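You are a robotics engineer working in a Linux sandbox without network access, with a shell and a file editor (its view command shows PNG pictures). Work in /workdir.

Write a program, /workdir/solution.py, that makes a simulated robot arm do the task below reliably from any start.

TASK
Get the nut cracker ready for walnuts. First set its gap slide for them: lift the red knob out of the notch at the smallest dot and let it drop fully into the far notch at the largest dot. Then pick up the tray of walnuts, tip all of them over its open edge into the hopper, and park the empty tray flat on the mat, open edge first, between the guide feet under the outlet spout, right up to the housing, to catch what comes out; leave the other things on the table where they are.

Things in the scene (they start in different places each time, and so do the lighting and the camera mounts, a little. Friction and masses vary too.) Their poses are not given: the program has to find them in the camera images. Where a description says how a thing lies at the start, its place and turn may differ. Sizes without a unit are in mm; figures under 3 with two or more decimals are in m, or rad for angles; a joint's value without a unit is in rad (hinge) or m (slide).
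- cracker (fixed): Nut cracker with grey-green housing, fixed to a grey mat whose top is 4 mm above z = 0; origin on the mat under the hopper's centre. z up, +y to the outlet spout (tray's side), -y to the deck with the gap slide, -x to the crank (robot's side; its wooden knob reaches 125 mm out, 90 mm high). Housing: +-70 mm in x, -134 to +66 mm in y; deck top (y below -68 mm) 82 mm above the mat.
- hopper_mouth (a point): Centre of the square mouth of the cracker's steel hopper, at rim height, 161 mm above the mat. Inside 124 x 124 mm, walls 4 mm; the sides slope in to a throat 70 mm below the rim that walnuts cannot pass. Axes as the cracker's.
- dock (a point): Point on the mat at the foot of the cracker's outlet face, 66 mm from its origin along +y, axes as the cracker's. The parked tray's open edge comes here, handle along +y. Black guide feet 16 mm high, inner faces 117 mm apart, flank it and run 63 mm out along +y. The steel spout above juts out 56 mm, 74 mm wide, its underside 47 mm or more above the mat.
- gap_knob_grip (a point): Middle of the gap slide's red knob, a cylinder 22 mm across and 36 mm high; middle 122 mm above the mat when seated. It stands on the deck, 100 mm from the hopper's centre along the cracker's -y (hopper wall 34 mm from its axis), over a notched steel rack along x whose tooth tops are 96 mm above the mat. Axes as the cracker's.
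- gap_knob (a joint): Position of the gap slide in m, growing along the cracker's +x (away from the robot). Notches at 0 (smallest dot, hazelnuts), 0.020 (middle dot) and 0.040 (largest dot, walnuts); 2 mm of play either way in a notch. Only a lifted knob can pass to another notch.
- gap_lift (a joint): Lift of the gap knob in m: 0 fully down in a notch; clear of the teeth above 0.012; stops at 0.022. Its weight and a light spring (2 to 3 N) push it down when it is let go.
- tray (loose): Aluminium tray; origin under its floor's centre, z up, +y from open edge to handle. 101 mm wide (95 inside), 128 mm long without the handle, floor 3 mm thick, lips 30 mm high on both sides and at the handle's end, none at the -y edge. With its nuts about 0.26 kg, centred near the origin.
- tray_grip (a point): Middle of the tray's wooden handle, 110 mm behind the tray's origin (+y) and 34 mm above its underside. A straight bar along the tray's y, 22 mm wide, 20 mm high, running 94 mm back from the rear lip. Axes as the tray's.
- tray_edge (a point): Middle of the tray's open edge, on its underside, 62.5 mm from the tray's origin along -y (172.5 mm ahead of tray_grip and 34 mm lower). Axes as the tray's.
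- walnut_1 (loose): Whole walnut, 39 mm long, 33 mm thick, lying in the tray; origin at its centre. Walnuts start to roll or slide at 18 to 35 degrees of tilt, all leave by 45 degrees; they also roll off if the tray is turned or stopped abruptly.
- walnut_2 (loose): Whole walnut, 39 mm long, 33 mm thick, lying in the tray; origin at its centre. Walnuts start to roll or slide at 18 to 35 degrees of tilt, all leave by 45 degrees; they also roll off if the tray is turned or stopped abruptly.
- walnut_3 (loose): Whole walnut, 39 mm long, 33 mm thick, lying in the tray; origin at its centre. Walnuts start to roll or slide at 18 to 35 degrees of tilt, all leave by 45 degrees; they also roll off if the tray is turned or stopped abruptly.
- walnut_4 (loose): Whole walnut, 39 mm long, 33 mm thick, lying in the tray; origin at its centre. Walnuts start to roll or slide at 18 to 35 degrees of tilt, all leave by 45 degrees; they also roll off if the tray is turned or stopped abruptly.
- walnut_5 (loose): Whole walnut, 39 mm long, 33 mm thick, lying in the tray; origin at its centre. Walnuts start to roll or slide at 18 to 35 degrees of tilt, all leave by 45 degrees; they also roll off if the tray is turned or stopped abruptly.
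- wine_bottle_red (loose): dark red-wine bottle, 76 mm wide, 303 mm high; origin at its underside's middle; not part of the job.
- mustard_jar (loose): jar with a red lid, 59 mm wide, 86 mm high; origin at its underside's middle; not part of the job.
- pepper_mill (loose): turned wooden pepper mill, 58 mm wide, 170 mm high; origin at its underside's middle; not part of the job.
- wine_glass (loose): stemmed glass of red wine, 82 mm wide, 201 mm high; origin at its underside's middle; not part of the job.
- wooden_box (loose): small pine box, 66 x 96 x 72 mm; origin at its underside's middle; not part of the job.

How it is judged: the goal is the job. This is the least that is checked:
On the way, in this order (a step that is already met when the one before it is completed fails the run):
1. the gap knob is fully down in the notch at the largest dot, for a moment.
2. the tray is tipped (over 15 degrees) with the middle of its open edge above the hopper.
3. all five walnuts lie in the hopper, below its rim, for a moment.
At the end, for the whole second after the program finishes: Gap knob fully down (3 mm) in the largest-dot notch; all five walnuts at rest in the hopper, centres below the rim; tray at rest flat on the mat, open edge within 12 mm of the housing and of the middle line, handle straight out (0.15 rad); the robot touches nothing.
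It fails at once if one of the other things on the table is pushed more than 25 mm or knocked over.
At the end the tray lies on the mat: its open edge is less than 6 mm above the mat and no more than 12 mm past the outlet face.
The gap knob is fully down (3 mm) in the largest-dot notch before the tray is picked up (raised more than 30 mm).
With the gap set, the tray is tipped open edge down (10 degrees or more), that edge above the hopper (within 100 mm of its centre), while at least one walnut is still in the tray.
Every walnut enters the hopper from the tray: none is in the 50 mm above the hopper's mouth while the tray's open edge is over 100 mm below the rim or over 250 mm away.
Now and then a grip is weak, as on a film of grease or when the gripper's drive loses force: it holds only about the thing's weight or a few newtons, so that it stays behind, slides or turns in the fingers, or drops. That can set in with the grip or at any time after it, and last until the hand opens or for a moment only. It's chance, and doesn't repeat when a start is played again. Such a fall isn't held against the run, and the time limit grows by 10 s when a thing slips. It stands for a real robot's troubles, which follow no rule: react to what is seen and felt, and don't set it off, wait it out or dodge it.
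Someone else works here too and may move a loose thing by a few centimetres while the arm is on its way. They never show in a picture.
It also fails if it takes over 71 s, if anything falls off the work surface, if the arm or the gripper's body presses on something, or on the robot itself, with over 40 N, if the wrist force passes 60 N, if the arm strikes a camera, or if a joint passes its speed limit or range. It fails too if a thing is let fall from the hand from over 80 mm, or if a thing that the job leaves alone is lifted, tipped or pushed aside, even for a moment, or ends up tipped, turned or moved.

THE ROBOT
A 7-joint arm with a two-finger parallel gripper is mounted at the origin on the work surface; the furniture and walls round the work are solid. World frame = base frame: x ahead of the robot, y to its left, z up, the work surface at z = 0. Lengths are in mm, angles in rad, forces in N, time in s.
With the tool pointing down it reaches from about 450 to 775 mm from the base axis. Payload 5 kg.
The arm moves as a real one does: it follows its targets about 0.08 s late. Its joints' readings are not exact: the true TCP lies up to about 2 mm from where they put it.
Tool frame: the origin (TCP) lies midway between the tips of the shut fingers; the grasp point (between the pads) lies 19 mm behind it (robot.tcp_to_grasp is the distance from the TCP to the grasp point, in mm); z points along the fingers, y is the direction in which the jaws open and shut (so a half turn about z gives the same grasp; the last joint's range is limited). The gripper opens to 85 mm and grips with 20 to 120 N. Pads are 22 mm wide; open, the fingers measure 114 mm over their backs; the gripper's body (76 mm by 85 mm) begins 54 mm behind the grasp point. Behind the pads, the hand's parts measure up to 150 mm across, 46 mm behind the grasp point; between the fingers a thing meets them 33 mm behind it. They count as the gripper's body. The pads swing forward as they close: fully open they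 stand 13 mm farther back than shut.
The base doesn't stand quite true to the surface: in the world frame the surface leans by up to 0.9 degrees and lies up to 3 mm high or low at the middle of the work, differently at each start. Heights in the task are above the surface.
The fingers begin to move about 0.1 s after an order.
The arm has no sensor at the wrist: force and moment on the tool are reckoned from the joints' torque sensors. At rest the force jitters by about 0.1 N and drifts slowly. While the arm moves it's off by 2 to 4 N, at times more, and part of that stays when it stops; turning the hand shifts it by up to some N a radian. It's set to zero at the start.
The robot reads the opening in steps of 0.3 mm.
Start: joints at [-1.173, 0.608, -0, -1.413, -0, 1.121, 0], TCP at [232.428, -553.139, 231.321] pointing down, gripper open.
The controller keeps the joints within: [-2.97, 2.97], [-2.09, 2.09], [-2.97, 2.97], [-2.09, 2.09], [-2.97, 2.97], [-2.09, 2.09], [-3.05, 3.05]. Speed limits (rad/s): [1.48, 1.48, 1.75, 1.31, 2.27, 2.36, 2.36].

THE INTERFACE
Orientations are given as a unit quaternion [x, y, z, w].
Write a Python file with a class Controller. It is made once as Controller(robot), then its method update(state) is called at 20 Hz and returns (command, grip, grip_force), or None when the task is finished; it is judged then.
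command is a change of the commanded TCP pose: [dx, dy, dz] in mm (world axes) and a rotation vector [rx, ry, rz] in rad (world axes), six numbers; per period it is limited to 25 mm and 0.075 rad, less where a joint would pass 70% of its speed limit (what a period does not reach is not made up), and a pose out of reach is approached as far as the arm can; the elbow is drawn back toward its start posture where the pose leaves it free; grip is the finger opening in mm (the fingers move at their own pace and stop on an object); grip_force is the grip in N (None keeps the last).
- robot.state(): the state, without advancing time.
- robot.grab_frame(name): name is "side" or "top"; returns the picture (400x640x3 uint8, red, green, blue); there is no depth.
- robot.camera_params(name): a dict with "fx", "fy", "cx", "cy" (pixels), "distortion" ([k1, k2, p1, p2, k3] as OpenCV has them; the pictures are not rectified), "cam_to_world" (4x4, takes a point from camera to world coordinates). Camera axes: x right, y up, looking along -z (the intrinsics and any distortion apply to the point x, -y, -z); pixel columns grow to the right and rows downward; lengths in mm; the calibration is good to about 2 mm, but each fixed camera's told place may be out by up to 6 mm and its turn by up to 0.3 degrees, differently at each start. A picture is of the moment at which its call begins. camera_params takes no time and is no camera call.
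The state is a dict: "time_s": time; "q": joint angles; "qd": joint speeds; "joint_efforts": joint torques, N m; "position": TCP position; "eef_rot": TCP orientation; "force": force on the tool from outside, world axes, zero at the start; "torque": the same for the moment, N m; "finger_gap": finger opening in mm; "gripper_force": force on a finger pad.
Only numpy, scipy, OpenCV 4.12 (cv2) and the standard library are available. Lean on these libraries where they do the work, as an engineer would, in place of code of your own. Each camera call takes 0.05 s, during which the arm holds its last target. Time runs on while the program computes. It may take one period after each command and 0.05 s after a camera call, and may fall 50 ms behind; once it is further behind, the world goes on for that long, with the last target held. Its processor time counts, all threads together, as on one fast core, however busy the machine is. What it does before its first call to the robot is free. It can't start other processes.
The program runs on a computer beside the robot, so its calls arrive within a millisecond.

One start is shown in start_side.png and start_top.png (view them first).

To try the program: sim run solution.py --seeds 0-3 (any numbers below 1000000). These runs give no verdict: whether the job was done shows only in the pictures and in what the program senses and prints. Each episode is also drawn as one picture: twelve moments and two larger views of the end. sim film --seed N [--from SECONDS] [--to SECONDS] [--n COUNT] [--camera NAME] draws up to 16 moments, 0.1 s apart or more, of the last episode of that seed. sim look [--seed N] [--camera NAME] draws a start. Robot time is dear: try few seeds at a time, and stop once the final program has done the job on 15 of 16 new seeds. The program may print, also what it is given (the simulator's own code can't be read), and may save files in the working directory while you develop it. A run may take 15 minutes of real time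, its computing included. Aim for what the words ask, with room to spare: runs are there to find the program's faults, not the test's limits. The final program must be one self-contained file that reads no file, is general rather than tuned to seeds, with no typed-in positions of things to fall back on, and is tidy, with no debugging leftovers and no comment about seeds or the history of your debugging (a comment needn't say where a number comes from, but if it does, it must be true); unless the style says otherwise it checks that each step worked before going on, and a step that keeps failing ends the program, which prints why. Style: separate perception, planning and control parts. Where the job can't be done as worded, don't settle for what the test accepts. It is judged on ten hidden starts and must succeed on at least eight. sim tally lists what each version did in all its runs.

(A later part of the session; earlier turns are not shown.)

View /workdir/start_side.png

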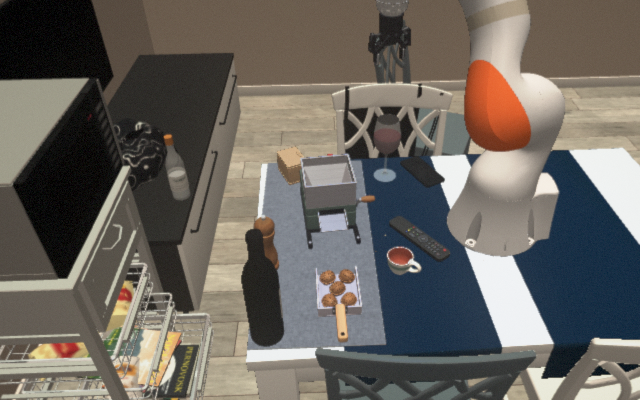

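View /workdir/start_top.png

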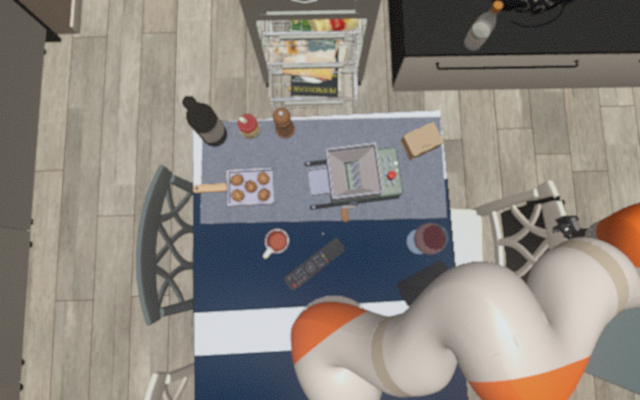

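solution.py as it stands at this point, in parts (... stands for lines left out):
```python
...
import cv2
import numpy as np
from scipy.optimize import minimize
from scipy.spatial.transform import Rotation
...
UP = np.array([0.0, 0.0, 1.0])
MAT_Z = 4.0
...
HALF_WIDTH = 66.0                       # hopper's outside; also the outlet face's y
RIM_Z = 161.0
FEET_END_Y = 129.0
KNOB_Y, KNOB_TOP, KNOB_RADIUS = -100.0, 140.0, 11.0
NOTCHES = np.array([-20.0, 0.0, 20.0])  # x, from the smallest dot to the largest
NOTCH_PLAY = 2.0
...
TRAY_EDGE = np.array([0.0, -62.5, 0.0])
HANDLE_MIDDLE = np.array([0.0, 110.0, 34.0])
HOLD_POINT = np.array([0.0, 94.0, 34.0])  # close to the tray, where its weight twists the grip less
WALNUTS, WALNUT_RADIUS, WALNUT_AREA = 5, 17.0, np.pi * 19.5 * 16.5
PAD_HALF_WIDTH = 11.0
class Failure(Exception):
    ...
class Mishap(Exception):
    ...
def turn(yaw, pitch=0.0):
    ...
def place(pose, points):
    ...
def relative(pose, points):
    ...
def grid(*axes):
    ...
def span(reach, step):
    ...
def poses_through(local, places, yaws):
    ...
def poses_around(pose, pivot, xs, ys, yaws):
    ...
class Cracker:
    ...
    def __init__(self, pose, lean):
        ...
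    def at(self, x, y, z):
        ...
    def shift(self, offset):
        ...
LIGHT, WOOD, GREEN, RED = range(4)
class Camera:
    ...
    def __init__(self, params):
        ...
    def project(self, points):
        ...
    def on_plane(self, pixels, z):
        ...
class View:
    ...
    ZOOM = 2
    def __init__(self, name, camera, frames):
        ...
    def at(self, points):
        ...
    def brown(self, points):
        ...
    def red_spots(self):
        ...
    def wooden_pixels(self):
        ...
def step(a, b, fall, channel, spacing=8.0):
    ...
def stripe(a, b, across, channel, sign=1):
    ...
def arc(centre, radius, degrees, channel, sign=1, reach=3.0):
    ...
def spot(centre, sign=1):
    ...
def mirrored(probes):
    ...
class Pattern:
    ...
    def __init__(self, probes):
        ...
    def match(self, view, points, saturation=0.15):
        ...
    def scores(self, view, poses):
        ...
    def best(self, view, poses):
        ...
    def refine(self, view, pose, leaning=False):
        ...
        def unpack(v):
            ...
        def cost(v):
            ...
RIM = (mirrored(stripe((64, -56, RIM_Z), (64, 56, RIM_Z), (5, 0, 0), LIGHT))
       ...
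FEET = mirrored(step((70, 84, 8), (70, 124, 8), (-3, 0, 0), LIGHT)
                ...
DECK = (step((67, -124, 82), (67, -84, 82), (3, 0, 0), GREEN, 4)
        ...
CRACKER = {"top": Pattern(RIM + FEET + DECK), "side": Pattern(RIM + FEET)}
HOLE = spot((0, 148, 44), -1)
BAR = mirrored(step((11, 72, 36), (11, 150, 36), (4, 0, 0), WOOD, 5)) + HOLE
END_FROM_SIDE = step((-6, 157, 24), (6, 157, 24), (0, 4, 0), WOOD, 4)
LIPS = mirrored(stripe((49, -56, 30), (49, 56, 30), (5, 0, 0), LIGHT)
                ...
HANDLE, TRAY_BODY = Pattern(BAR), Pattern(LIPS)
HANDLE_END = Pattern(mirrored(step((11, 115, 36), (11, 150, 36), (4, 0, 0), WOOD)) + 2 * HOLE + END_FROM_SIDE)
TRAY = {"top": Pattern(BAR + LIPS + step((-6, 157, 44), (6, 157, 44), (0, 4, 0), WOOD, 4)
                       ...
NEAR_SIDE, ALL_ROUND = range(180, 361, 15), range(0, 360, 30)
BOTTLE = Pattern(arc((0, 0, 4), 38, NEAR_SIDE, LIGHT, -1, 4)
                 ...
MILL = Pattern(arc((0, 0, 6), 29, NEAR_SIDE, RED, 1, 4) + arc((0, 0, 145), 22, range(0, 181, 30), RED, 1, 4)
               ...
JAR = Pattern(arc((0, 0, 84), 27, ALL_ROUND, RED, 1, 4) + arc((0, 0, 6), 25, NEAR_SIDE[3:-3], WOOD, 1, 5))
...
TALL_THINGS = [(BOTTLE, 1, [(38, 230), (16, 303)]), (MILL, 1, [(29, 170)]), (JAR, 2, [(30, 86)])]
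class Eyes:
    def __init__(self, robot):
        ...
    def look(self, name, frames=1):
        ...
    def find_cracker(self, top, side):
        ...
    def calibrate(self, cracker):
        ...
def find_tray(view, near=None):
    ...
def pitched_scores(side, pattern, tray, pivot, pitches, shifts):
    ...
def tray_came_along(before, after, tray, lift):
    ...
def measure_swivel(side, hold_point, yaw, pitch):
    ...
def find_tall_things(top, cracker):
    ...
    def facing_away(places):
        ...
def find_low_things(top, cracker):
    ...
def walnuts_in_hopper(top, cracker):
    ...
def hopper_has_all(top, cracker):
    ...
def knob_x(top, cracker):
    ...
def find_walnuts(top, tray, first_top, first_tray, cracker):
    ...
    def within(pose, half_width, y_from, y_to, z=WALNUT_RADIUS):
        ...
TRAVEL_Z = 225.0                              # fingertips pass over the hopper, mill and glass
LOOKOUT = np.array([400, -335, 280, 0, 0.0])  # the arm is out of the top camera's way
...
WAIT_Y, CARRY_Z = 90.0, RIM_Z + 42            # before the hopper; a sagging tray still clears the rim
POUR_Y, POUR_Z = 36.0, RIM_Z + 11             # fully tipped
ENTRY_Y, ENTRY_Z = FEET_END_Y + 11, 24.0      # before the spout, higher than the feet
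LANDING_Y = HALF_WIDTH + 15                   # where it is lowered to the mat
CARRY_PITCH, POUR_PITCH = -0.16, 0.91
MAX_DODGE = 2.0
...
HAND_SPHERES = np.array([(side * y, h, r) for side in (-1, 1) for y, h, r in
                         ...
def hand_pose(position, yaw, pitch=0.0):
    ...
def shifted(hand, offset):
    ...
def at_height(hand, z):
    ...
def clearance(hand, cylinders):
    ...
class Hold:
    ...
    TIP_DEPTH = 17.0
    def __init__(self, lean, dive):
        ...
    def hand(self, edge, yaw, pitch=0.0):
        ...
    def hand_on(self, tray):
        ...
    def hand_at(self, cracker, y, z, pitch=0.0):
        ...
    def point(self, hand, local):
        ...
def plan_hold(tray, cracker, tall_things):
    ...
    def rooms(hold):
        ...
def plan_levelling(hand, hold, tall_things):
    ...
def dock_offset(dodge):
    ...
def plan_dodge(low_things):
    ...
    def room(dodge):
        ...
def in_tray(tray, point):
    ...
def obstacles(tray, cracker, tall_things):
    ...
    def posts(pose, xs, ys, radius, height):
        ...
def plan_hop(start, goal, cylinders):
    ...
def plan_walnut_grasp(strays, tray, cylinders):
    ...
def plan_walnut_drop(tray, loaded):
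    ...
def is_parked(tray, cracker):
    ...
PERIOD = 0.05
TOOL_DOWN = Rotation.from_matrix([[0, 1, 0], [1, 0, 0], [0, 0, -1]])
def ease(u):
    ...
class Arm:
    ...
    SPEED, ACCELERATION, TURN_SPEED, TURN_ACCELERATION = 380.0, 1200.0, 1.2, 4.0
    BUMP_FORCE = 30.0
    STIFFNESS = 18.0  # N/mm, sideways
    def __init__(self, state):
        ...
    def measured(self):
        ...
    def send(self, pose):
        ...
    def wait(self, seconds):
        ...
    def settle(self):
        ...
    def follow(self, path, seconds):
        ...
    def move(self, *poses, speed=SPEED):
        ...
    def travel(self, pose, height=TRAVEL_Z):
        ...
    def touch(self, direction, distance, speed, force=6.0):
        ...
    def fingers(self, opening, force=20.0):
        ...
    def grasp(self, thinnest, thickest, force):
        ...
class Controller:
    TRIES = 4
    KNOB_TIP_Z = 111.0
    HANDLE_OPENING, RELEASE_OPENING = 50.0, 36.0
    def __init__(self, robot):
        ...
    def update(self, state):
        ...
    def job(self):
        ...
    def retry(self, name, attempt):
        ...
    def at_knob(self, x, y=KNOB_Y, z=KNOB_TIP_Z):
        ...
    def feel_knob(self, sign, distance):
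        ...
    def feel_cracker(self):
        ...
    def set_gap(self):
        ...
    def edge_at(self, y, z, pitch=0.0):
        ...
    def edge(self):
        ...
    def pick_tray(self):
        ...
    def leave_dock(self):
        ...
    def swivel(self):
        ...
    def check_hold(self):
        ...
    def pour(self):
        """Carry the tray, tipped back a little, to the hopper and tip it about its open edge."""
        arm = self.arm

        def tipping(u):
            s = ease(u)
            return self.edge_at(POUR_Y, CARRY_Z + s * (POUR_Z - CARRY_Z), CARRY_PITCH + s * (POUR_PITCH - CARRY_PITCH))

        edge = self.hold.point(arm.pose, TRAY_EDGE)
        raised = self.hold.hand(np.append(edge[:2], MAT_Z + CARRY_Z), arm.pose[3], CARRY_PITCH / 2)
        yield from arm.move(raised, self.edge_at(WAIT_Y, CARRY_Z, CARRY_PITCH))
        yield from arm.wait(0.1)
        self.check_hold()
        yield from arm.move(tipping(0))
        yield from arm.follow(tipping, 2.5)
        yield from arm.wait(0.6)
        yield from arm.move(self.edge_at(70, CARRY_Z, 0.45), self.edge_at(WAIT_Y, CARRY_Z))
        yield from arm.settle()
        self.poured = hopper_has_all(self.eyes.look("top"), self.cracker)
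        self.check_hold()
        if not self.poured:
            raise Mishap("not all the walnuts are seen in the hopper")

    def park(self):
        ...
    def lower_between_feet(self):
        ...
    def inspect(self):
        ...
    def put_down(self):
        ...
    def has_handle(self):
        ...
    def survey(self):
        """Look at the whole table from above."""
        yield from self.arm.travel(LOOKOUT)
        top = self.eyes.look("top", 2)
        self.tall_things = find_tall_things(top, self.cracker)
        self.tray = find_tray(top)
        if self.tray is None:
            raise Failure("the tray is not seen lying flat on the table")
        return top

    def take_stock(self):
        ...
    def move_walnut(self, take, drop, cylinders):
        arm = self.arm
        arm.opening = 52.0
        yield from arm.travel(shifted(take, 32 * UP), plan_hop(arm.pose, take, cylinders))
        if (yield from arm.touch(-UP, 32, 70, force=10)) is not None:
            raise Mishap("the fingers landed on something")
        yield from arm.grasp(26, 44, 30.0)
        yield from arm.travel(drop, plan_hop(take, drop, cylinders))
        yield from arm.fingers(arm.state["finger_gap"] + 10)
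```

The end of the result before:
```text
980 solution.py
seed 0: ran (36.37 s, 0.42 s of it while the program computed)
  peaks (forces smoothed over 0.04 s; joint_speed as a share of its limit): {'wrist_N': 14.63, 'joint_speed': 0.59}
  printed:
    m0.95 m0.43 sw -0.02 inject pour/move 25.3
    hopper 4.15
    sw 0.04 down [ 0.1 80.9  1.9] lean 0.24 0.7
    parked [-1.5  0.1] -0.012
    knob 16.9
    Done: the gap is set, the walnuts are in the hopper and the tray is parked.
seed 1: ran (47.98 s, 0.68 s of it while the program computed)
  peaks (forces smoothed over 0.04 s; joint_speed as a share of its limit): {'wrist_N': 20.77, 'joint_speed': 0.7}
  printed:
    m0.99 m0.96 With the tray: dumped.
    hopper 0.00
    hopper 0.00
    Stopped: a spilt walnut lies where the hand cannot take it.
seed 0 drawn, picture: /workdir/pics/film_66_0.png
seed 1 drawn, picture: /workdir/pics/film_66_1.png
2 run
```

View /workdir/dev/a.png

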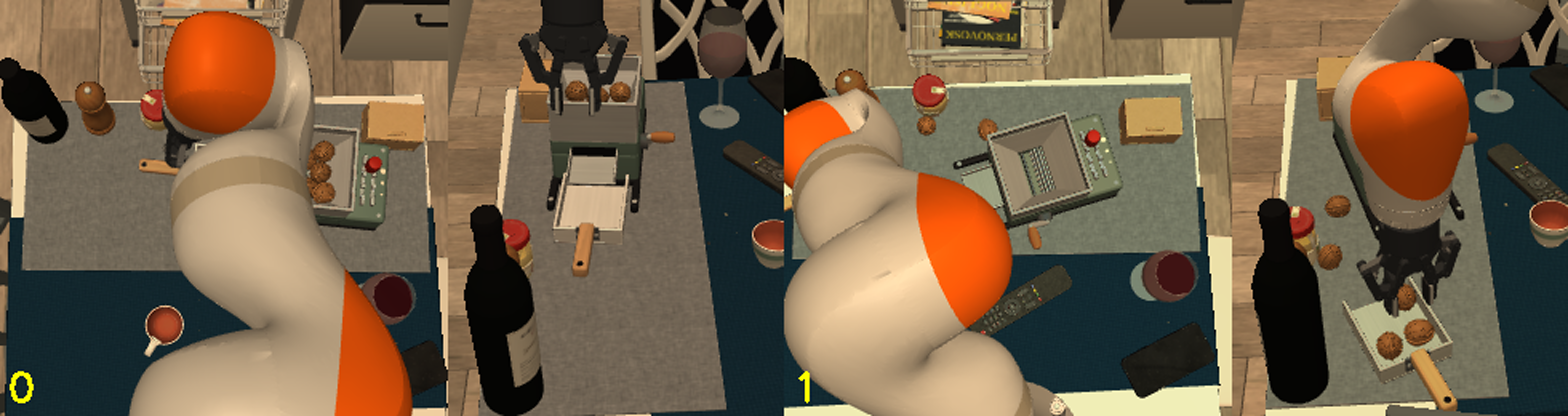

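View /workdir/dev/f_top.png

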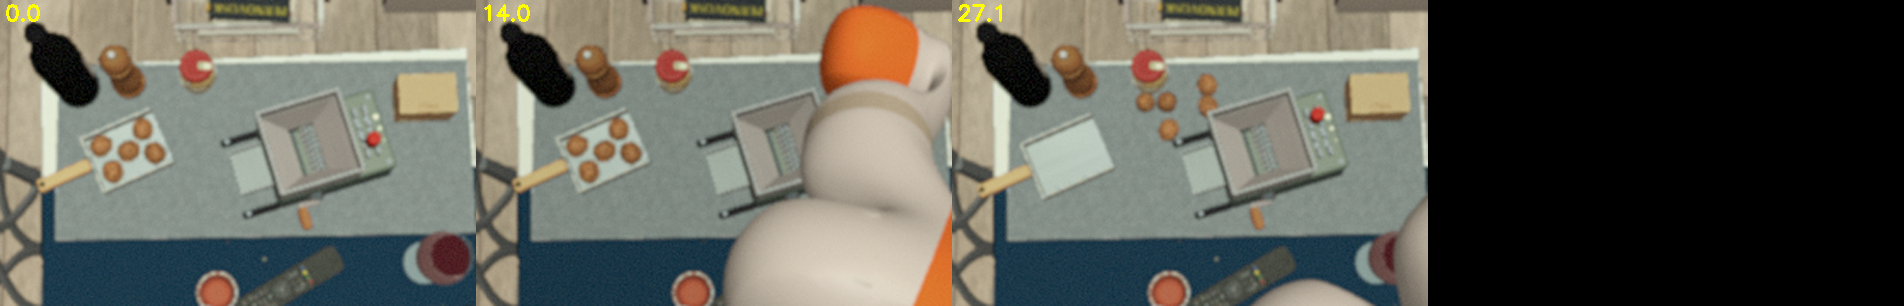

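```bash
cd /workdir; python3 - <<'E'
t=open('solution.py').read()
def rep(a,b):
    global t
    assert t.count(a)==1,a
    t=t.replace(a,b)
rep('''        yield from arm.move(self.edge_at(70, CARRY_Z, 0.45), self.edge_at(WAIT_Y, CARRY_Z))
''','''        upright = Hold(0, 0).hand_at(self.cracker, WAIT_Y, CARRY_Z)  # leaves the hopper in the top camera's view
        yield from arm.move(self.edge_at(70, CARRY_Z, 0.45), upright)
''')
rep('''plan_hop(arm.pose, take, cylinders))
''','''plan_hop(arm.pose, take, cylinders))
        yield from arm.settle()
''')
rep('''travel(LOOKOUT)
''','''travel(LOOKOUT)
        yield from self.arm.settle()
''')
open('solution.py','w').write(t)
E
sed -n '235,560p' solution.py
```

```bash
cd /workdir; sed -n '560,990p' solution.py
```

```text
CRACKER = {"top": Pattern(RIM + FEET + DECK), "side": Pattern(RIM + FEET)}

HOLE = spot((0, 148, 44), -1)
BAR = mirrored(step((11, 72, 36), (11, 150, 36), (4, 0, 0), WOOD, 5)) + HOLE
END_FROM_SIDE = step((-6, 157, 24), (6, 157, 24), (0, 4, 0), WOOD, 4)
LIPS = mirrored(stripe((49, -56, 30), (49, 56, 30), (5, 0, 0), LIGHT)
                + stripe((20, 64, 30), (44, 64, 30), (0, 5, 0), LIGHT))
HANDLE, TRAY_BODY = Pattern(BAR), Pattern(LIPS)
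HANDLE_END = Pattern(mirrored(step((11, 115, 36), (11, 150, 36), (4, 0, 0), WOOD)) + 2 * HOLE + END_FROM_SIDE)
TRAY = {"top": Pattern(BAR + LIPS + step((-6, 157, 44), (6, 157, 44), (0, 4, 0), WOOD, 4)
                       + step((-40, -62.5, 3), (40, -62.5, 3), (0, -3, 0), LIGHT)),
        "side": Pattern(BAR + LIPS + END_FROM_SIDE)}

# Tall things as the top camera sees them, +y pointing away from it.
NEAR_SIDE, ALL_ROUND = range(180, 361, 15), range(0, 360, 30)
BOTTLE = Pattern(arc((0, 0, 4), 38, NEAR_SIDE, LIGHT, -1, 4)
                 + mirrored(step((38, 0, 20), (38, 0, 180), (-4, 0, 0), LIGHT, 40)))
MILL = Pattern(arc((0, 0, 6), 29, NEAR_SIDE, RED, 1, 4) + arc((0, 0, 145), 22, range(0, 181, 30), RED, 1, 4)
               + spot((0, 0, 166)))
JAR = Pattern(arc((0, 0, 84), 27, ALL_ROUND, RED, 1, 4) + arc((0, 0, 6), 25, NEAR_SIDE[3:-3], WOOD, 1, 5))
# Pattern, how many to look for (a cup of tea looks like the jar), (radius, height) of the parts.
TALL_THINGS = [(BOTTLE, 1, [(38, 230), (16, 303)]), (MILL, 1, [(29, 170)]), (JAR, 2, [(30, 86)])]


class Eyes:
    def __init__(self, robot):
        self.robot = robot
        self.cameras = {name: Camera(robot.camera_params(name)) for name in ("top", "side")}
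        self.sightings = {}

    def look(self, name, frames=1):
        return View(name, self.cameras[name], [self.robot.grab_frame(name) for _ in range(frames)])

    def find_cracker(self, top, side):
        knobs = top.camera.on_plane(top.red_spots(), MAT_Z + KNOB_TOP - 4)
        if not len(knobs):
            raise Failure("the red knob is not in sight")
        pose, _ = CRACKER["top"].best(top, poses_through((NOTCHES[0], KNOB_Y, KNOB_TOP - 4), knobs, span(1, 0.02)))
        for view, shifts, yaws in ((top, span(6, 2), span(0.06, 0.02)), (side, span(33, 2.5), span(0.02, 0.02))):
            pattern = CRACKER[view.name]
            pose, score = pattern.best(view, poses_around(pose, np.zeros(3), shifts, shifts, yaws))
            if score < 0.3:
                raise Failure(f"the cracker is not recognised in the {view.name} picture")
            self.sightings[view.name] = Cracker(*pattern.refine(view, pose, leaning=True))
        a, b = self.sightings["top"], self.sightings["side"]
        return Cracker(a.pose + (b.pose - a.pose) * [0.5, 0.2, 0, 0.5], (a.lean + b.lean) / 2)

    def calibrate(self, cracker):
        """Shift each camera so that it sees the dock where the hand felt it to be."""
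        for name, seen in self.sightings.items():
            self.cameras[name].origin += cracker.at(0, HALF_WIDTH, 30) - seen.at(0, HALF_WIDTH, 30)


def find_tray(view, near=None):
    """The pose of the tray lying flat (within 120 mm of the pose `near`, if given), or None."""
    places = view.camera.on_plane(view.wooden_pixels(), MAT_Z + HANDLE_MIDDLE[2])
    if near is None:
        places = places[(places[:, 0] > 250) & (np.hypot(places[:, 0], places[:, 1]) < 800)]
    else:
        places = places[np.linalg.norm(places - place(near, HANDLE_MIDDLE), axis=1) < 120]
    if not len(places):
        return None
    poses = poses_through(HANDLE_MIDDLE, places, span(1.6, 0.1))
    scores = HANDLE.scores(view, poses)
    guesses = [] if near is None else [near]
    for _ in range(12):
        guesses.append(poses[scores.argmax()])
        scores[np.linalg.norm(poses[:, :2] - guesses[-1][:2], axis=1) < 15] = -1
    pattern = TRAY[view.name]
    nearby = [poses_around(guess, HANDLE_MIDDLE, span(4.5, 1.5), span(15, 3), span(0.08, 0.02)) for guess in guesses]
    pose, score = pattern.best(view, np.vstack(nearby))
    return pattern.refine(view, pose)[0] if score > 0.38 else None


def pitched_scores(side, pattern, tray, pivot, pitches, shifts):
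    """The pattern's best score over the shifts, for each pitch of a tray about one of its points."""
    pitched = np.array([turn(0, pitch).apply(pattern.points - pivot) + pivot for pitch in pitches])
    return pattern.match(side, place(tray, pitched[:, None] + shifts[:, None])).max(1)


def tray_came_along(before, after, tray, lift):
    """Whether the tray rose with the hand, rather than staying behind or resting on its edge.

    The handle's end shows it best; where that is hidden, the lips have to do.
    """
    guesses = poses_around(tray, HOLD_POINT, span(5, 1), span(4, 0.5), span(0.03, 0.015))
    pattern = HANDLE_END if HANDLE_END.best(before, guesses)[1] > 0.85 else TRAY_BODY
    tray, _ = pattern.best(before, guesses)
    shifts = grid(span(1, 1), span(0.5, 0.5), [0])
    risen = pitched_scores(after, pattern, tray + np.append(lift * UP, 0), HOLD_POINT, (0, 0.02), shifts)
    grounded = pitched_scores(after, pattern, tray, TRAY_EDGE, np.linspace(0, lift / 140, 15), shifts)
    return risen.max() > grounded.max() - 0.12


def measure_swivel(side, hold_point, yaw, pitch):
    """How far the carried tray has swung down in the fingers, or None if its handle is not seen."""
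    tray = np.append(hold_point - turn(yaw).apply(HOLD_POINT), yaw)
    swivels = np.arange(-0.2, 1.8, 0.02)
    scores = sum(pitched_scores(side, pattern, tray, HOLD_POINT, pitch + swivels, grid(span(6, 1.5), [0], [0]))
                 for pattern in (HANDLE, HANDLE_END)) / 2
    return swivels[scores.argmax()] if scores.max() > 0.3 else None


def find_tall_things(top, cracker):
    """Upright cylinders (x, y, radius, top) for the tall things on the tray's side."""
    def facing_away(places):
        away = places - top.camera.origin
        return np.c_[places, np.arctan2(-away[:, 0], away[:, 1])]

    area = facing_away(place(cracker.pose, grid(span(300, 6), 280 + span(300, 6), [0])))
    cylinders = []
    for pattern, count, parts in TALL_THINGS:
        scores = pattern.scores(top, area)
        for _ in range(count):
            peak = area[scores.argmax(), :3]
            scores[np.linalg.norm(area[:, :3] - peak, axis=1) < 50] = -1
            pose, score = pattern.best(top, facing_away(peak + grid(span(6, 1.5), span(6, 1.5), [0])))
            if score > 0.6:
                cylinders += [(pose[0], pose[1], radius, MAT_Z + height) for radius, height in parts]
    return cylinders


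def find_low_things(top, cracker):
    """Points (x, y in the cracker's frame) of dark, flat things on the mat in front of the feet."""
    xs, ys = span(80, 1), np.arange(FEET_END_Y + 8, 210)
    local = grid(xs, ys, [10]).reshape(len(ys), len(xs), 3)
    seen = top.at(place(cracker.pose, local))
    dark = seen[..., LIGHT] < np.median(seen[..., LIGHT]) - 0.3
    grey = abs(seen[..., WOOD] - np.median(seen[..., WOOD])) < 0.2
    mask = cv2.morphologyEx((dark & grey).astype(np.uint8), cv2.MORPH_OPEN, np.ones((9, 9), np.uint8))
    return local[mask > 0, :2]


def walnuts_in_hopper(top, cracker):
    """How many walnuts' worth of brown the hopper shows; overlaps make this a little low."""
    square_millimetres = grid(span(58, 1), span(58, 1), [125])
    return top.brown(place(cracker.pose, square_millimetres)).sum() / WALNUT_AREA


def hopper_has_all(top, cracker):
    return walnuts_in_hopper(top, cracker) > WALNUTS - 1.1


def knob_x(top, cracker):
    """The seated knob's x in the cracker's frame, or None if it is not in sight."""
    spots = relative(cracker.pose, top.camera.on_plane(top.red_spots(), MAT_Z + KNOB_TOP - 4))
    spots = spots[(abs(spots[:, 0]) < 40) & (abs(spots[:, 1] - KNOB_Y) < 15)]
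    return spots[0, 0] if len(spots) else None


def find_walnuts(top, tray, first_top, first_tray, cracker):
    """World positions of the walnuts outside the hopper. What was brown at the start is ignored."""
    pitch = 2.0
    xs, ys = span(260, pitch), 150 + span(350, pitch)
    points = place(cracker.pose, grid(xs, ys, [WALNUT_RADIUS]).reshape(len(ys), len(xs), 3))

    def within(pose, half_width, y_from, y_to, z=WALNUT_RADIUS):
        raised = top.camera.on_plane(top.camera.project(points.reshape(-1, 3)), MAT_Z + z)
        p = relative(pose, raised).reshape(points.shape)
        return (abs(p[..., 0]) < half_width) & (p[..., 1] > y_from) & (p[..., 1] < y_to)

    scenery = cv2.dilate(first_top.brown(points), np.ones((3, 3), np.uint8)).astype(bool)
    scenery &= ~within(first_tray, 60, -70, 175)
    ignored = scenery | within(cracker.pose, 70, -134, HALF_WIDTH, RIM_Z) | within(tray, 15, 62, 162, 38)
    mask = top.brown(points) & ~ignored
    _, labels, stats, _ = cv2.connectedComponentsWithStats(mask)
    mask = (mask & (stats[labels, cv2.CC_STAT_AREA] * pitch ** 2 < 6 * WALNUT_AREA)).astype(np.float32)
    radius = round(WALNUT_RADIUS / pitch)
    disc = cv2.getStructuringElement(cv2.MORPH_ELLIPSE, (2 * radius + 3,) * 2).astype(np.float32)
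    walnuts = []
    while len(walnuts) < WALNUTS:
        _, cover, _, (col, row) = cv2.minMaxLoc(cv2.GaussianBlur(cv2.filter2D(mask, -1, disc), (0, 0), 1.5))
        if cover * pitch ** 2 < 0.5 * WALNUT_AREA:
            break
        walnuts.append(points[row, col])
        cv2.circle(mask, (col, row), radius + 1, 0, -1)
    return walnuts


# ------------------------------------------------------------------------------------ planning

TRAVEL_Z = 225.0                              # fingertips pass over the hopper, mill and glass
LOOKOUT = np.array([400, -335, 280, 0, 0.0])  # the arm is out of the top camera's way

# Stations of the tray's open edge, in the cracker's frame.
WAIT_Y, CARRY_Z = 90.0, RIM_Z + 42            # before the hopper; a sagging tray still clears the rim
POUR_Y, POUR_Z = 36.0, RIM_Z + 11             # fully tipped
ENTRY_Y, ENTRY_Z = FEET_END_Y + 11, 24.0      # before the spout, higher than the feet
LANDING_Y = HALF_WIDTH + 15                   # where it is lowered to the mat
CARRY_PITCH, POUR_PITCH = -0.16, 0.91
MAX_DODGE = 2.0

# Spheres (along the jaws, behind the fingertips, radius) round the half-open hand and the wrist.
HAND_SPHERES = np.array([(side * y, h, r) for side in (-1, 1) for y, h, r in
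                         ((31, 10, 10), (35, 38, 14), (50, 68, 20), (40, 95, 22))]
                        + [(0, 118, 45), (0, 155, 45), (0, 195, 52), (0, 240, 60), (0, 299, 72)], float)


def hand_pose(position, yaw, pitch=0.0):
    return np.r_[position, yaw, pitch]


def shifted(hand, offset):
    return hand + np.r_[offset, 0, 0]


def at_height(hand, z):
    return np.r_[hand[:2], z, hand[3:]]


def clearance(hand, cylinders):
    """The least room between upright cylinders and a hand that comes straight down to a pose."""
    if not len(cylinders):
        return np.inf
    across, behind, radius = HAND_SPHERES.T
    centres = hand[:3] + turn(*hand[3:]).apply(np.c_[across, np.zeros_like(across), behind])
    c = np.array(cylinders)[:, None]
    beside = np.linalg.norm(centres[:, :2] - c[..., :2], axis=-1) - c[..., 2]
    above = np.maximum(centres[:, 2] - c[..., 3], 0)
    return (np.hypot(np.maximum(beside, 0), above) - radius).min()


class Hold:
    """How the hand holds the tray: across its handle, the wrist leaning toward the open edge.

    `dive` is how far the tray points down as it goes under the spout: the steeper, the less room
    the hand needs behind the dock.
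    """
    TIP_DEPTH = 17.0

    def __init__(self, lean, dive):
        self.lean, self.dive = lean, dive
        self.tip = turn(0, lean).apply(-self.TIP_DEPTH * UP)

    def hand(self, edge, yaw, pitch=0.0):
        """The hand pose that puts the middle of the tray's open edge at `edge`."""
        return hand_pose(edge + turn(yaw, pitch).apply(HOLD_POINT + self.tip - TRAY_EDGE), yaw, pitch + self.lean)

    def hand_on(self, tray):
        return self.hand(place(tray, TRAY_EDGE), tray[3])

    def hand_at(self, cracker, y, z, pitch=0.0):
        """The hand pose that holds the tray's open edge on the cracker's middle line."""
        return self.hand(cracker.at(0, y, z), cracker.yaw, pitch)

    def point(self, hand, local):
        """Where a point of the held tray is."""
        return hand[:3] + turn(hand[3], hand[4] - self.lean).apply(local - HOLD_POINT - self.tip)


def plan_hold(tray, cracker, tall_things):
    """The plainest hold that leaves room to the tall things, at the tray and on the way to the dock."""
    def rooms(hold):
        way_in = np.linspace(hold.hand_at(cracker, ENTRY_Y, ENTRY_Z, hold.dive), hold.hand_at(cracker, LANDING_Y, 0), 4)
        return sorted(min(25, np.round(clearance(hand, tall_things))) for hand in (hold.hand_on(tray), *way_in))

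    hold = max((Hold(lean, dive) for lean in (0, 0.12, 0.24) for dive in (0, 0.35, 0.7)), key=rooms)
    if rooms(hold)[0] < -10:
        raise Failure("the other things leave no room for the hand")
    return hold


def plan_levelling(hand, hold, tall_things):
    """Lean the hand back so that a swivelled tray is as level as the room for the wrist allows."""
    for pitch in np.linspace(max(hold.lean, -0.8), hand[4], 6):
        levelled = np.r_[hand[:4], pitch]
        if clearance(at_height(levelled, MAT_Z + 15), tall_things) > 10:
            break
    return levelled


def dock_offset(dodge):
    """The parked tray's (x, yaw) relative to the dock. Up to MAX_DODGE it stays clear of the feet."""
    return 1.0 * dodge, -0.03 * dodge


def plan_dodge(low_things):
    """How far toward +x to park the tray so that it does not come to rest on a thing beside it."""
    def room(dodge):
        x, yaw = dock_offset(dodge)
        beyond_edge = low_things - [x, HALF_WIDTH]
        across, along = (beyond_edge @ turn(yaw).as_matrix()[:2, :2]).T
        return np.maximum(abs(across) - 50.5, along - 131).min(initial=8)

    return max(sorted(span(MAX_DODGE, 0.5), key=abs), key=room)


def in_tray(tray, point):
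    x, y, _ = relative(tray, point)
    return abs(x) < 48 and abs(y) < 64


def obstacles(tray, cracker, tall_things):
    """The cracker, the tray and the tall things as upright cylinders."""
    def posts(pose, xs, ys, radius, height):
        return [(x, y, radius, MAT_Z + height) for x, y, _ in place(pose, grid(xs, ys, [0]))]

    housing = posts(cracker.pose, span(50, 25), np.arange(-114, 50, 23), 22, RIM_Z)
    spout = posts(cracker.pose, span(22, 22), [80, 107], 17, 70)
    feet = posts(cracker.pose, [-64, 64], np.arange(75, 126, 10), 7, 16)
    crank = posts(cracker.pose, [-85, -110], span(30, 15), 15, 100)
    lips = posts(tray, [-49, 49], span(60, 12), 1, 30) + posts(tray, span(48, 12), [64], 1, 30)
    handle = posts(tray, [0], np.arange(75, 150, 12), 10, 44)
    return tall_things + housing + spout + feet + crank + lips + handle


def plan_hop(start, goal, cylinders):
    """A low height for a short way if that is clear, else the travel height."""
    low = 80.0
    clear = all(clearance(at_height(hand, low), cylinders) > 10 for hand in np.linspace(start, goal, 12))
    return low if clear else TRAVEL_Z


def plan_walnut_grasp(strays, tray, cylinders):
    """The index of the spilt walnut with the most room round it, and the hand pose to take it."""
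    options = []
    for i, walnut in enumerate(strays):
        others = [(x, y, 12, MAT_Z + 33) for j, (x, y, _) in enumerate(strays) if j != i]
        if 420 < np.hypot(*walnut[:2]) < 775:
            for yaw in np.arange(-1.9, 1.2, 0.15):
                hand = hand_pose((*walnut[:2], MAT_Z + 8), yaw)
                options.append((min(clearance(hand, cylinders + others), 6) - abs(yaw - tray[3]) / 4, i, hand))
    if not options or max(option[0] for option in options) < -1:
        raise Failure("a spilt walnut lies where the hand cannot take it")
    return max(options, key=lambda option: option[0])[1:]
```

```text


def plan_walnut_drop(tray, loaded):
    """A place in the tray, away from the walnuts already there and from the open edge."""
    spots = place(tray, grid([-24, 0, 24], [40, 20, 0, -20], [WALNUT_RADIUS]))
    return max(spots, key=lambda spot: min([38, *(np.linalg.norm(spot - walnut) for walnut in loaded)]))


def is_parked(tray, cracker):
    x, y, _ = relative(cracker.pose, place(tray, TRAY_EDGE))
    return abs(x) < 8 and abs(y - HALF_WIDTH) < 8 and abs(tray[3] - cracker.yaw) < 0.1


# ------------------------------------------------------------------------------------- control

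PERIOD = 0.05
TOOL_DOWN = Rotation.from_matrix([[0, 1, 0], [1, 0, 0], [0, 0, -1]])


def ease(u):
    u = np.clip(u, 0, 1)
    return u * u * (3 - 2 * u)


class Arm:
    """Motion and finger primitives. `pose` is the commanded hand pose."""
    SPEED, ACCELERATION, TURN_SPEED, TURN_ACCELERATION = 380.0, 1200.0, 1.2, 4.0
    BUMP_FORCE = 30.0
    STIFFNESS = 18.0  # N/mm, sideways

    def __init__(self, state):
        self.state = state
        self.sent = self.measured()
        self.pose = hand_pose(state["position"], (self.sent[1] * TOOL_DOWN.inv()).as_euler("xyz")[2])
        self.opening, self.grip_force = 85.0, 20.0
        self.held_width = None

    def measured(self):
        return self.state["position"].copy(), Rotation.from_quat(self.state["eef_rot"])

    def send(self, pose):
        """One period toward `pose`, watching what is held."""
        position, rotation = pose[:3], turn(*pose[3:]) * TOOL_DOWN
        change = np.r_[position - self.sent[0], (rotation * self.sent[1].inv()).as_rotvec()]
        self.pose, self.sent = pose, (position, rotation)
        yield change, self.opening, self.grip_force
        if self.held_width and (self.state["finger_gap"] < self.held_width - 6
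                                or self.state["gripper_force"] < 0.4 * self.grip_force):
            self.held_width = None
            raise Mishap("the grip gave way")

    def wait(self, seconds):
        for _ in range(round(seconds / PERIOD)):
            yield from self.send(self.pose)

    def settle(self):
        """Come to rest in free space and make up what the joint speed limits cut off."""
        yield from self.wait(0.2)
        position, rotation = self.measured()
        if np.linalg.norm(position - self.sent[0]) > 1.5 or (rotation * self.sent[1].inv()).magnitude() > 0.006:
            for _ in range(3):
                yield from self.wait(0.1)
                self.sent = self.measured()
                yield from self.wait(0.2)
            if np.linalg.norm(self.state["position"] - self.sent[0]) > 4:
                raise Failure("the arm cannot reach its target")

    def follow(self, path, seconds):
        """Follow path(u) for u from 0 to 1."""
        for u in np.linspace(0, 1, 1 + max(2, round(seconds / PERIOD)))[1:]:
            yield from self.send(path(u))
            if np.linalg.norm(self.state["force"]) > self.BUMP_FORCE:
                yield from self.send(hand_pose(self.state["position"], *self.pose[3:]))
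                yield from self.wait(0.2)
                raise Mishap("the hand bumped into something")

    def move(self, *poses, speed=SPEED):
        """Go through the poses in straight legs with rounded corners."""
        start = self.pose
        legs = np.diff([start, *poses], axis=0)
        length, angle = np.linalg.norm(legs[:, :3], axis=1), np.linalg.norm(legs[:, 3:], axis=1)
        times = np.max([1.5 * length / speed, np.sqrt(6 * length / self.ACCELERATION), 1.5 * angle / self.TURN_SPEED,
                        np.sqrt(6 * angle / self.TURN_ACCELERATION), np.full(len(legs), PERIOD)], axis=0)
        begins = np.r_[0, np.cumsum(times[:-1] - 0.3 * np.minimum(times[:-1], times[1:]))]
        total = begins[-1] + times[-1]
        yield from self.follow(lambda u: start + ease((u * total - begins) / times) @ legs, total)

    def travel(self, pose, height=TRAVEL_Z):
        """Go up, across at no less than the given height, and down to a pose."""
        yield from self.move(at_height(self.pose, max(self.pose[2], height)),
                             at_height(pose, max(pose[2], height)), pose)

    def touch(self, direction, distance, speed, force=6.0):
        """Advance until something resists. Returns the TCP's position at contact, or None."""
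        yield from self.wait(0.15)
        start, rest = self.pose, self.state["force"].copy()
        periods = max(1, int(np.ceil(distance / speed / PERIOD)))
        for i in range(1, periods + 3):
            yield from self.send(shifted(start, direction * distance * min(i / periods, 1)))
            load = (rest - self.state["force"]) @ direction
            if load > force:
                reached = (self.state["position"] - start[:3]) @ direction - load / self.STIFFNESS
                yield from self.send(shifted(start, direction * (reached - 0.3)))
                yield from self.wait(0.1)
                return start[:3] + direction * reached
        return None

    def fingers(self, opening, force=20.0):
        """Move the fingers and wait until they stop."""
        self.opening, self.grip_force, self.held_width = opening, force, None
        yield from self.wait(0.2)
        for _ in range(20):
            before = self.state["finger_gap"]
            yield from self.wait(PERIOD)
            if abs(self.state["finger_gap"] - before) < 0.5:
                return

    def grasp(self, thinnest, thickest, force):
        """Close on a thing and keep watch over it from then on."""
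        yield from self.fingers(0.0, force)
        if not thinnest < self.state["finger_gap"] < thickest:
            raise Mishap("the fingers did not close on the thing")
        self.held_width = self.state["finger_gap"]


class Controller:
    TRIES = 4
    KNOB_TIP_Z = 111.0
    HANDLE_OPENING, RELEASE_OPENING = 50.0, 36.0

    def __init__(self, robot):
        self.eyes = Eyes(robot)
        self.arm = Arm(robot.state())
        self.cracker = self.tray = self.first_top = self.first_tray = None
        self.hold = self.picked_from = None
        self.tall_things = []
        self.poured = False
        self.steps = self.job()

    def update(self, state):
        self.arm.state = state
        try:
            return next(self.steps, None)
        except (Failure, Mishap) as reason:
            print(f"Stopped: {reason}.")
            return None

    def job(self):
        self.first_top = self.eyes.look("top", 2)
        self.cracker = self.eyes.find_cracker(self.first_top, self.eyes.look("side", 2))
        yield from self.feel_cracker()
        self.eyes.calibrate(self.cracker)
        self.tray = self.first_tray = find_tray(self.first_top)
        if self.tray is None:
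            raise Failure("the tray is not in sight")
        yield from self.set_gap()
        self.tall_things = find_tall_things(self.eyes.look("top"), self.cracker)
        for _ in range(self.TRIES):
            yield from self.retry("picking up the tray", self.pick_tray)
            try:
                yield from self.leave_dock()
                if not self.poured:
                    yield from self.pour()
                yield from self.park()
                yield from self.inspect()
                print("Done: the gap is set, the walnuts are in the hopper and the tray is parked.")
                return
            except Mishap as mishap:
                print(f"With the tray: {mishap}.")
            yield from self.put_down()
            yield from self.retry("gathering the walnuts", self.take_stock)
        raise Failure("pouring and parking keeps failing")

    def retry(self, name, attempt):
        for _ in range(self.TRIES):
            try:
                return (yield from attempt())
            except Mishap as mishap:
                print(f"While {name}: {mishap}.")
                yield from self.put_down()
        raise Failure(f"{name} keeps failing")

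    # The cracker and its gap slide

    def at_knob(self, x, y=KNOB_Y, z=KNOB_TIP_Z):
        return hand_pose(self.cracker.at(x, y, z), self.cracker.yaw)

    def feel_knob(self, sign, distance):
        """Push the knob along the rack with one pad; returns the x of the notch that stops it."""
        cracker = self.cracker
        contact = yield from self.arm.touch(sign * cracker.x, distance, 20)
        if contact is None:
            raise Failure("the knob is not felt in a notch")
        slack = self.arm.state["finger_gap"] / 2 - KNOB_RADIUS + NOTCH_PLAY
        return (contact - cracker.at(0, KNOB_Y, self.KNOB_TIP_Z)) @ cracker.x - sign * slack

    def feel_cracker(self):
        """Correct the cracker's place by touching the hopper's wall and the seated knob."""
        arm, cracker = self.arm, self.cracker
        arm.opening = 60.0
        above = self.at_knob(NOTCHES[0], KNOB_Y - 5, RIM_Z - 23)
        yield from arm.move(at_height(arm.pose, LOOKOUT[2]), at_height(above, TRAVEL_Z + 25))
        yield from arm.settle()
        yield from arm.move(above)
        contact = yield from arm.touch(cracker.y, 50, 20)
        if contact is None:
            raise Failure("the hopper's wall is not where it was seen")
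        cracker.shift(((contact - cracker.at(0, -HALF_WIDTH, RIM_Z)) @ cracker.y + PAD_HALF_WIDTH) * cracker.y)
        yield from arm.move(self.at_knob(NOTCHES[0], z=RIM_Z - 23), self.at_knob(NOTCHES[0]))
        notch = yield from self.feel_knob(1, 40)
        cracker.shift((notch - NOTCHES[0]) * cracker.x)

    def set_gap(self):
        """Lift the knob, slide it and let it drop, until it is felt to sit in the far notch."""
        arm, notch = self.arm, NOTCHES[0]
        for _ in range(self.TRIES):
            yield from arm.move(self.at_knob(notch))
            yield from arm.fingers(0.0, 30.0)
            yield from arm.move(shifted(arm.pose, 17 * UP), speed=60)
            yield from arm.touch(self.cracker.x, NOTCHES[-1] - notch, 28, force=8)
            yield from arm.fingers(32.0)
            yield from arm.move(shifted(arm.pose, -17 * UP))
            felt = yield from self.feel_knob(-1, 35)
            notch = NOTCHES[abs(NOTCHES - felt).argmin()]
            if abs(felt - NOTCHES[-1]) < 3:
                yield from arm.move(self.at_knob(notch))
                yield from arm.fingers(2 * KNOB_RADIUS + 0.5)  # nudges it to the middle of its play
                yield from arm.fingers(32.0)
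                return
            print("While setting the gap: the knob dropped short of the far notch.")
        raise Failure("the knob does not reach the far notch")

    # The tray

    def edge_at(self, y, z, pitch=0.0):
        return self.hold.hand_at(self.cracker, y, z, pitch)

    def edge(self):
        """The held tray's open edge in the cracker's frame."""
        return relative(self.cracker.pose, self.hold.point(self.arm.pose, TRAY_EDGE))

    def pick_tray(self):
        """Find the tray afresh on the way to it, grip its handle and see that it comes along."""
        arm, eyes = self.arm, self.eyes
        arm.opening = self.HANDLE_OPENING
        self.hold = plan_hold(self.tray, self.cracker, self.tall_things)
        yield from arm.travel(at_height(self.hold.hand_on(self.tray), TRAVEL_Z))
        yield from arm.settle()
        tray = find_tray(eyes.look("side"), self.tray)
        if tray is None:
            yield from self.survey()
            raise Mishap("the tray was not where it had been")
        self.tray, self.hold = tray, plan_hold(tray, self.cracker, self.tall_things)
        grip = self.hold.hand_on(tray)
        yield from arm.travel(shifted(grip, 48 * UP))
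        seen = find_tray(eyes.look("side"), tray)
        if seen is not None and np.linalg.norm(place(seen, HOLD_POINT) - place(tray, HOLD_POINT)) > 7:
            self.tray = seen
            raise Mishap("the tray has been moved")
        if (yield from arm.touch(-UP, 48, 70, force=10)) is not None:
            raise Mishap("the fingers landed on something")
        lift = 24 if self.edge()[1] > FEET_END_Y else 14
        yield from arm.grasp(17, 25, 120.0)
        before = eyes.look("side")
        yield from arm.move(shifted(grip, lift * UP))
        yield from arm.wait(0.1)
        if not tray_came_along(before, eyes.look("side"), tray, lift):
            raise Mishap("the tray slipped in the fingers")

    def leave_dock(self):
        """Draw the tray out along its handle if its edge is under the spout."""
        arm, y = self.arm, self.edge()[1]
        if y < FEET_END_Y - 4:
            edge = self.hold.point(arm.pose, TRAY_EDGE - [0, y - ENTRY_Y, 0])
            out = self.hold.hand(edge, arm.pose[3], self.hold.dive if self.poured else 0)
            if clearance(out, self.tall_things) < 0:
                raise Failure("there is no room to draw the tray out from under the spout")
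            yield from arm.move(out, speed=120)
        self.picked_from = arm.pose

    def swivel(self):
        hand = hand_pose(self.arm.state["position"], *self.arm.pose[3:])
        return measure_swivel(self.eyes.look("side"), self.hold.point(hand, HOLD_POINT),
                              hand[3], hand[4] - self.hold.lean)

    def check_hold(self):
        swivel = self.swivel()
        if swivel is None or abs(swivel) > 0.11:
            raise Mishap("the tray slipped in the fingers")

    def pour(self):
        """Carry the tray, tipped back a little, to the hopper and tip it about its open edge."""
        arm = self.arm

        def tipping(u):
            s = ease(u)
            return self.edge_at(POUR_Y, CARRY_Z + s * (POUR_Z - CARRY_Z), CARRY_PITCH + s * (POUR_PITCH - CARRY_PITCH))

        edge = self.hold.point(arm.pose, TRAY_EDGE)
        raised = self.hold.hand(np.append(edge[:2], MAT_Z + CARRY_Z), arm.pose[3], CARRY_PITCH / 2)
        yield from arm.move(raised, self.edge_at(WAIT_Y, CARRY_Z, CARRY_PITCH))
        yield from arm.wait(0.1)
        self.check_hold()
        yield from arm.move(tipping(0))
        yield from arm.follow(tipping, 2.5)
        yield from arm.wait(0.6)
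        upright = Hold(0, 0).hand_at(self.cracker, WAIT_Y, CARRY_Z)  # leaves the hopper in the top camera's view
        yield from arm.move(self.edge_at(70, CARRY_Z, 0.45), upright)
        yield from arm.settle()
        self.poured = hopper_has_all(self.eyes.look("top"), self.cracker)
        self.check_hold()
        if not self.poured:
            raise Mishap("not all the walnuts are seen in the hopper")

    def park(self):
        """Bring the tray in above the feet, feel for the mat and the housing, and let go."""
        arm, cracker = self.arm, self.cracker
        entry = self.edge_at(ENTRY_Y, ENTRY_Z, self.hold.dive)
        if self.edge()[2] < RIM_Z:
            yield from arm.travel(self.edge_at(WAIT_Y, CARRY_Z))
        yield from arm.move(at_height(entry, arm.pose[2] + 15), entry)
        yield from self.lower_between_feet()
        yield from arm.move(shifted(arm.pose, 3 * UP))
        if (yield from arm.touch(-cracker.y, 34, 18)) is None:
            raise Mishap("the housing is not felt")
        yield from arm.move(shifted(arm.pose, 1.5 * cracker.y - 3 * UP))
        self.tray = poses_through(TRAY_EDGE, [cracker.at(0, HALF_WIDTH, 0)], [cracker.yaw])[0]
        yield from arm.fingers(self.RELEASE_OPENING)

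    def lower_between_feet(self):
        """Lower the tray until it meets the mat, stepping aside if it lands on something higher."""
        arm, cracker = self.arm, self.cracker
        dodge = plan_dodge(find_low_things(self.first_top, cracker))
        for _ in range(3):
            x, yaw = dock_offset(dodge)
            yield from arm.move(self.hold.hand(cracker.at(x, LANDING_Y, ENTRY_Z), cracker.yaw + yaw), speed=130)
            yield from arm.settle()
            moment = arm.state["torque"] @ cracker.y
            if (yield from arm.touch(-UP, 35, 15, force=4.5)) is None:
                raise Mishap("the mat is not felt under the tray")
            if self.edge()[2] < 11:
                return
            dodge = np.clip(dodge + np.sign(arm.state["torque"] @ cracker.y - moment), -MAX_DODGE, MAX_DODGE)
            yield from arm.move(shifted(arm.pose, (ENTRY_Z - self.edge()[2]) * UP))
        raise Mishap("the tray lands on something above the mat")

    def inspect(self):
        """Lift the hand away and look at the result."""
        yield from self.arm.move(at_height(self.arm.pose, TRAVEL_Z + 40))
        yield from self.arm.wait(0.1)
        tray = find_tray(self.eyes.look("side"), self.tray)
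        if tray is None or not is_parked(tray, self.cracker):
            raise Mishap("the tray is not seen at the dock")
        x = knob_x(self.eyes.look("top"), self.cracker)
        if x is not None and abs(x - NOTCHES[-1]) > 9:
            raise Failure("the knob is no longer in the far notch")

    # Recovery

    def put_down(self):
        """Lay down the tray, if it is still between the fingers, and open the hand.

        From above the hopper's rim it goes back to where it was picked up, else straight down.
        """
        arm = self.arm
        arm.held_width = None
        yield from arm.wait(0.1)
        if self.has_handle() and self.edge()[2] > RIM_Z:
            if self.edge()[1] < WAIT_Y - 5:
                yield from arm.move(shifted(arm.pose, 30 * UP), self.edge_at(WAIT_Y, CARRY_Z + 30), speed=200)
            self.hold = Hold(self.hold.lean - max(self.swivel() or 0, 0), 0)
            yield from arm.move(plan_levelling(at_height(self.picked_from, arm.pose[2]), self.hold, self.tall_things))
        arm.grip_force = 40.0  # lets a tray that hangs edge down swivel as it meets the mat
        for height, speed in ((35, 110), (4, 22)):
            drop = min(self.edge()[2], arm.pose[2] - MAT_Z - 15) - height if self.has_handle() else 0
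            if drop > 0 and (yield from arm.touch(-UP, drop, speed, force=8)) is not None:
                break
        yield from arm.fingers(self.HANDLE_OPENING)

    def has_handle(self):
        return 15 < self.arm.state["finger_gap"] < 28

    def survey(self):
        """Look at the whole table from above."""
        yield from self.arm.travel(LOOKOUT)
        yield from self.arm.settle()
        top = self.eyes.look("top", 2)
        self.tall_things = find_tall_things(top, self.cracker)
        self.tray = find_tray(top)
        if self.tray is None:
            raise Failure("the tray is not seen lying flat on the table")
        return top

    def take_stock(self):
        """After a mishap: find the tray and the walnuts, and put spilt ones back into the tray."""
        top = yield from self.survey()
        self.poured = hopper_has_all(top, self.cracker)
        if self.poured:
            return
        walnuts = find_walnuts(top, self.tray, self.first_top, self.first_tray, self.cracker)
        if walnuts_in_hopper(top, self.cracker) < 0.72 * (WALNUTS - len(walnuts)):
            raise Failure("some walnuts are nowhere in sight")
        if not walnuts:
            print("No walnut is seen outside the hopper; one is taken to lie under the others.")
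            self.poured = True
        loaded = [walnut for walnut in walnuts if in_tray(self.tray, walnut)]
        strays = [walnut for walnut in walnuts if not in_tray(self.tray, walnut)]
        cylinders = obstacles(self.tray, self.cracker, self.tall_things)
        while strays:
            index, hand = plan_walnut_grasp(strays, self.tray, cylinders)
            del strays[index]
            loaded.append(plan_walnut_drop(self.tray, loaded))
            yield from self.move_walnut(hand, hand_pose((*loaded[-1][:2], MAT_Z + 36), self.tray[3]), cylinders)

    def move_walnut(self, take, drop, cylinders):
        arm = self.arm
        arm.opening = 52.0
        yield from arm.travel(shifted(take, 32 * UP), plan_hop(arm.pose, take, cylinders))
        yield from arm.settle()
        if (yield from arm.touch(-UP, 32, 70, force=10)) is not None:
            raise Mishap("the fingers landed on something")
        yield from arm.grasp(26, 44, 30.0)
        yield from arm.travel(drop, plan_hop(take, drop, cylinders))
        yield from arm.fingers(arm.state["finger_gap"] + 10)
```

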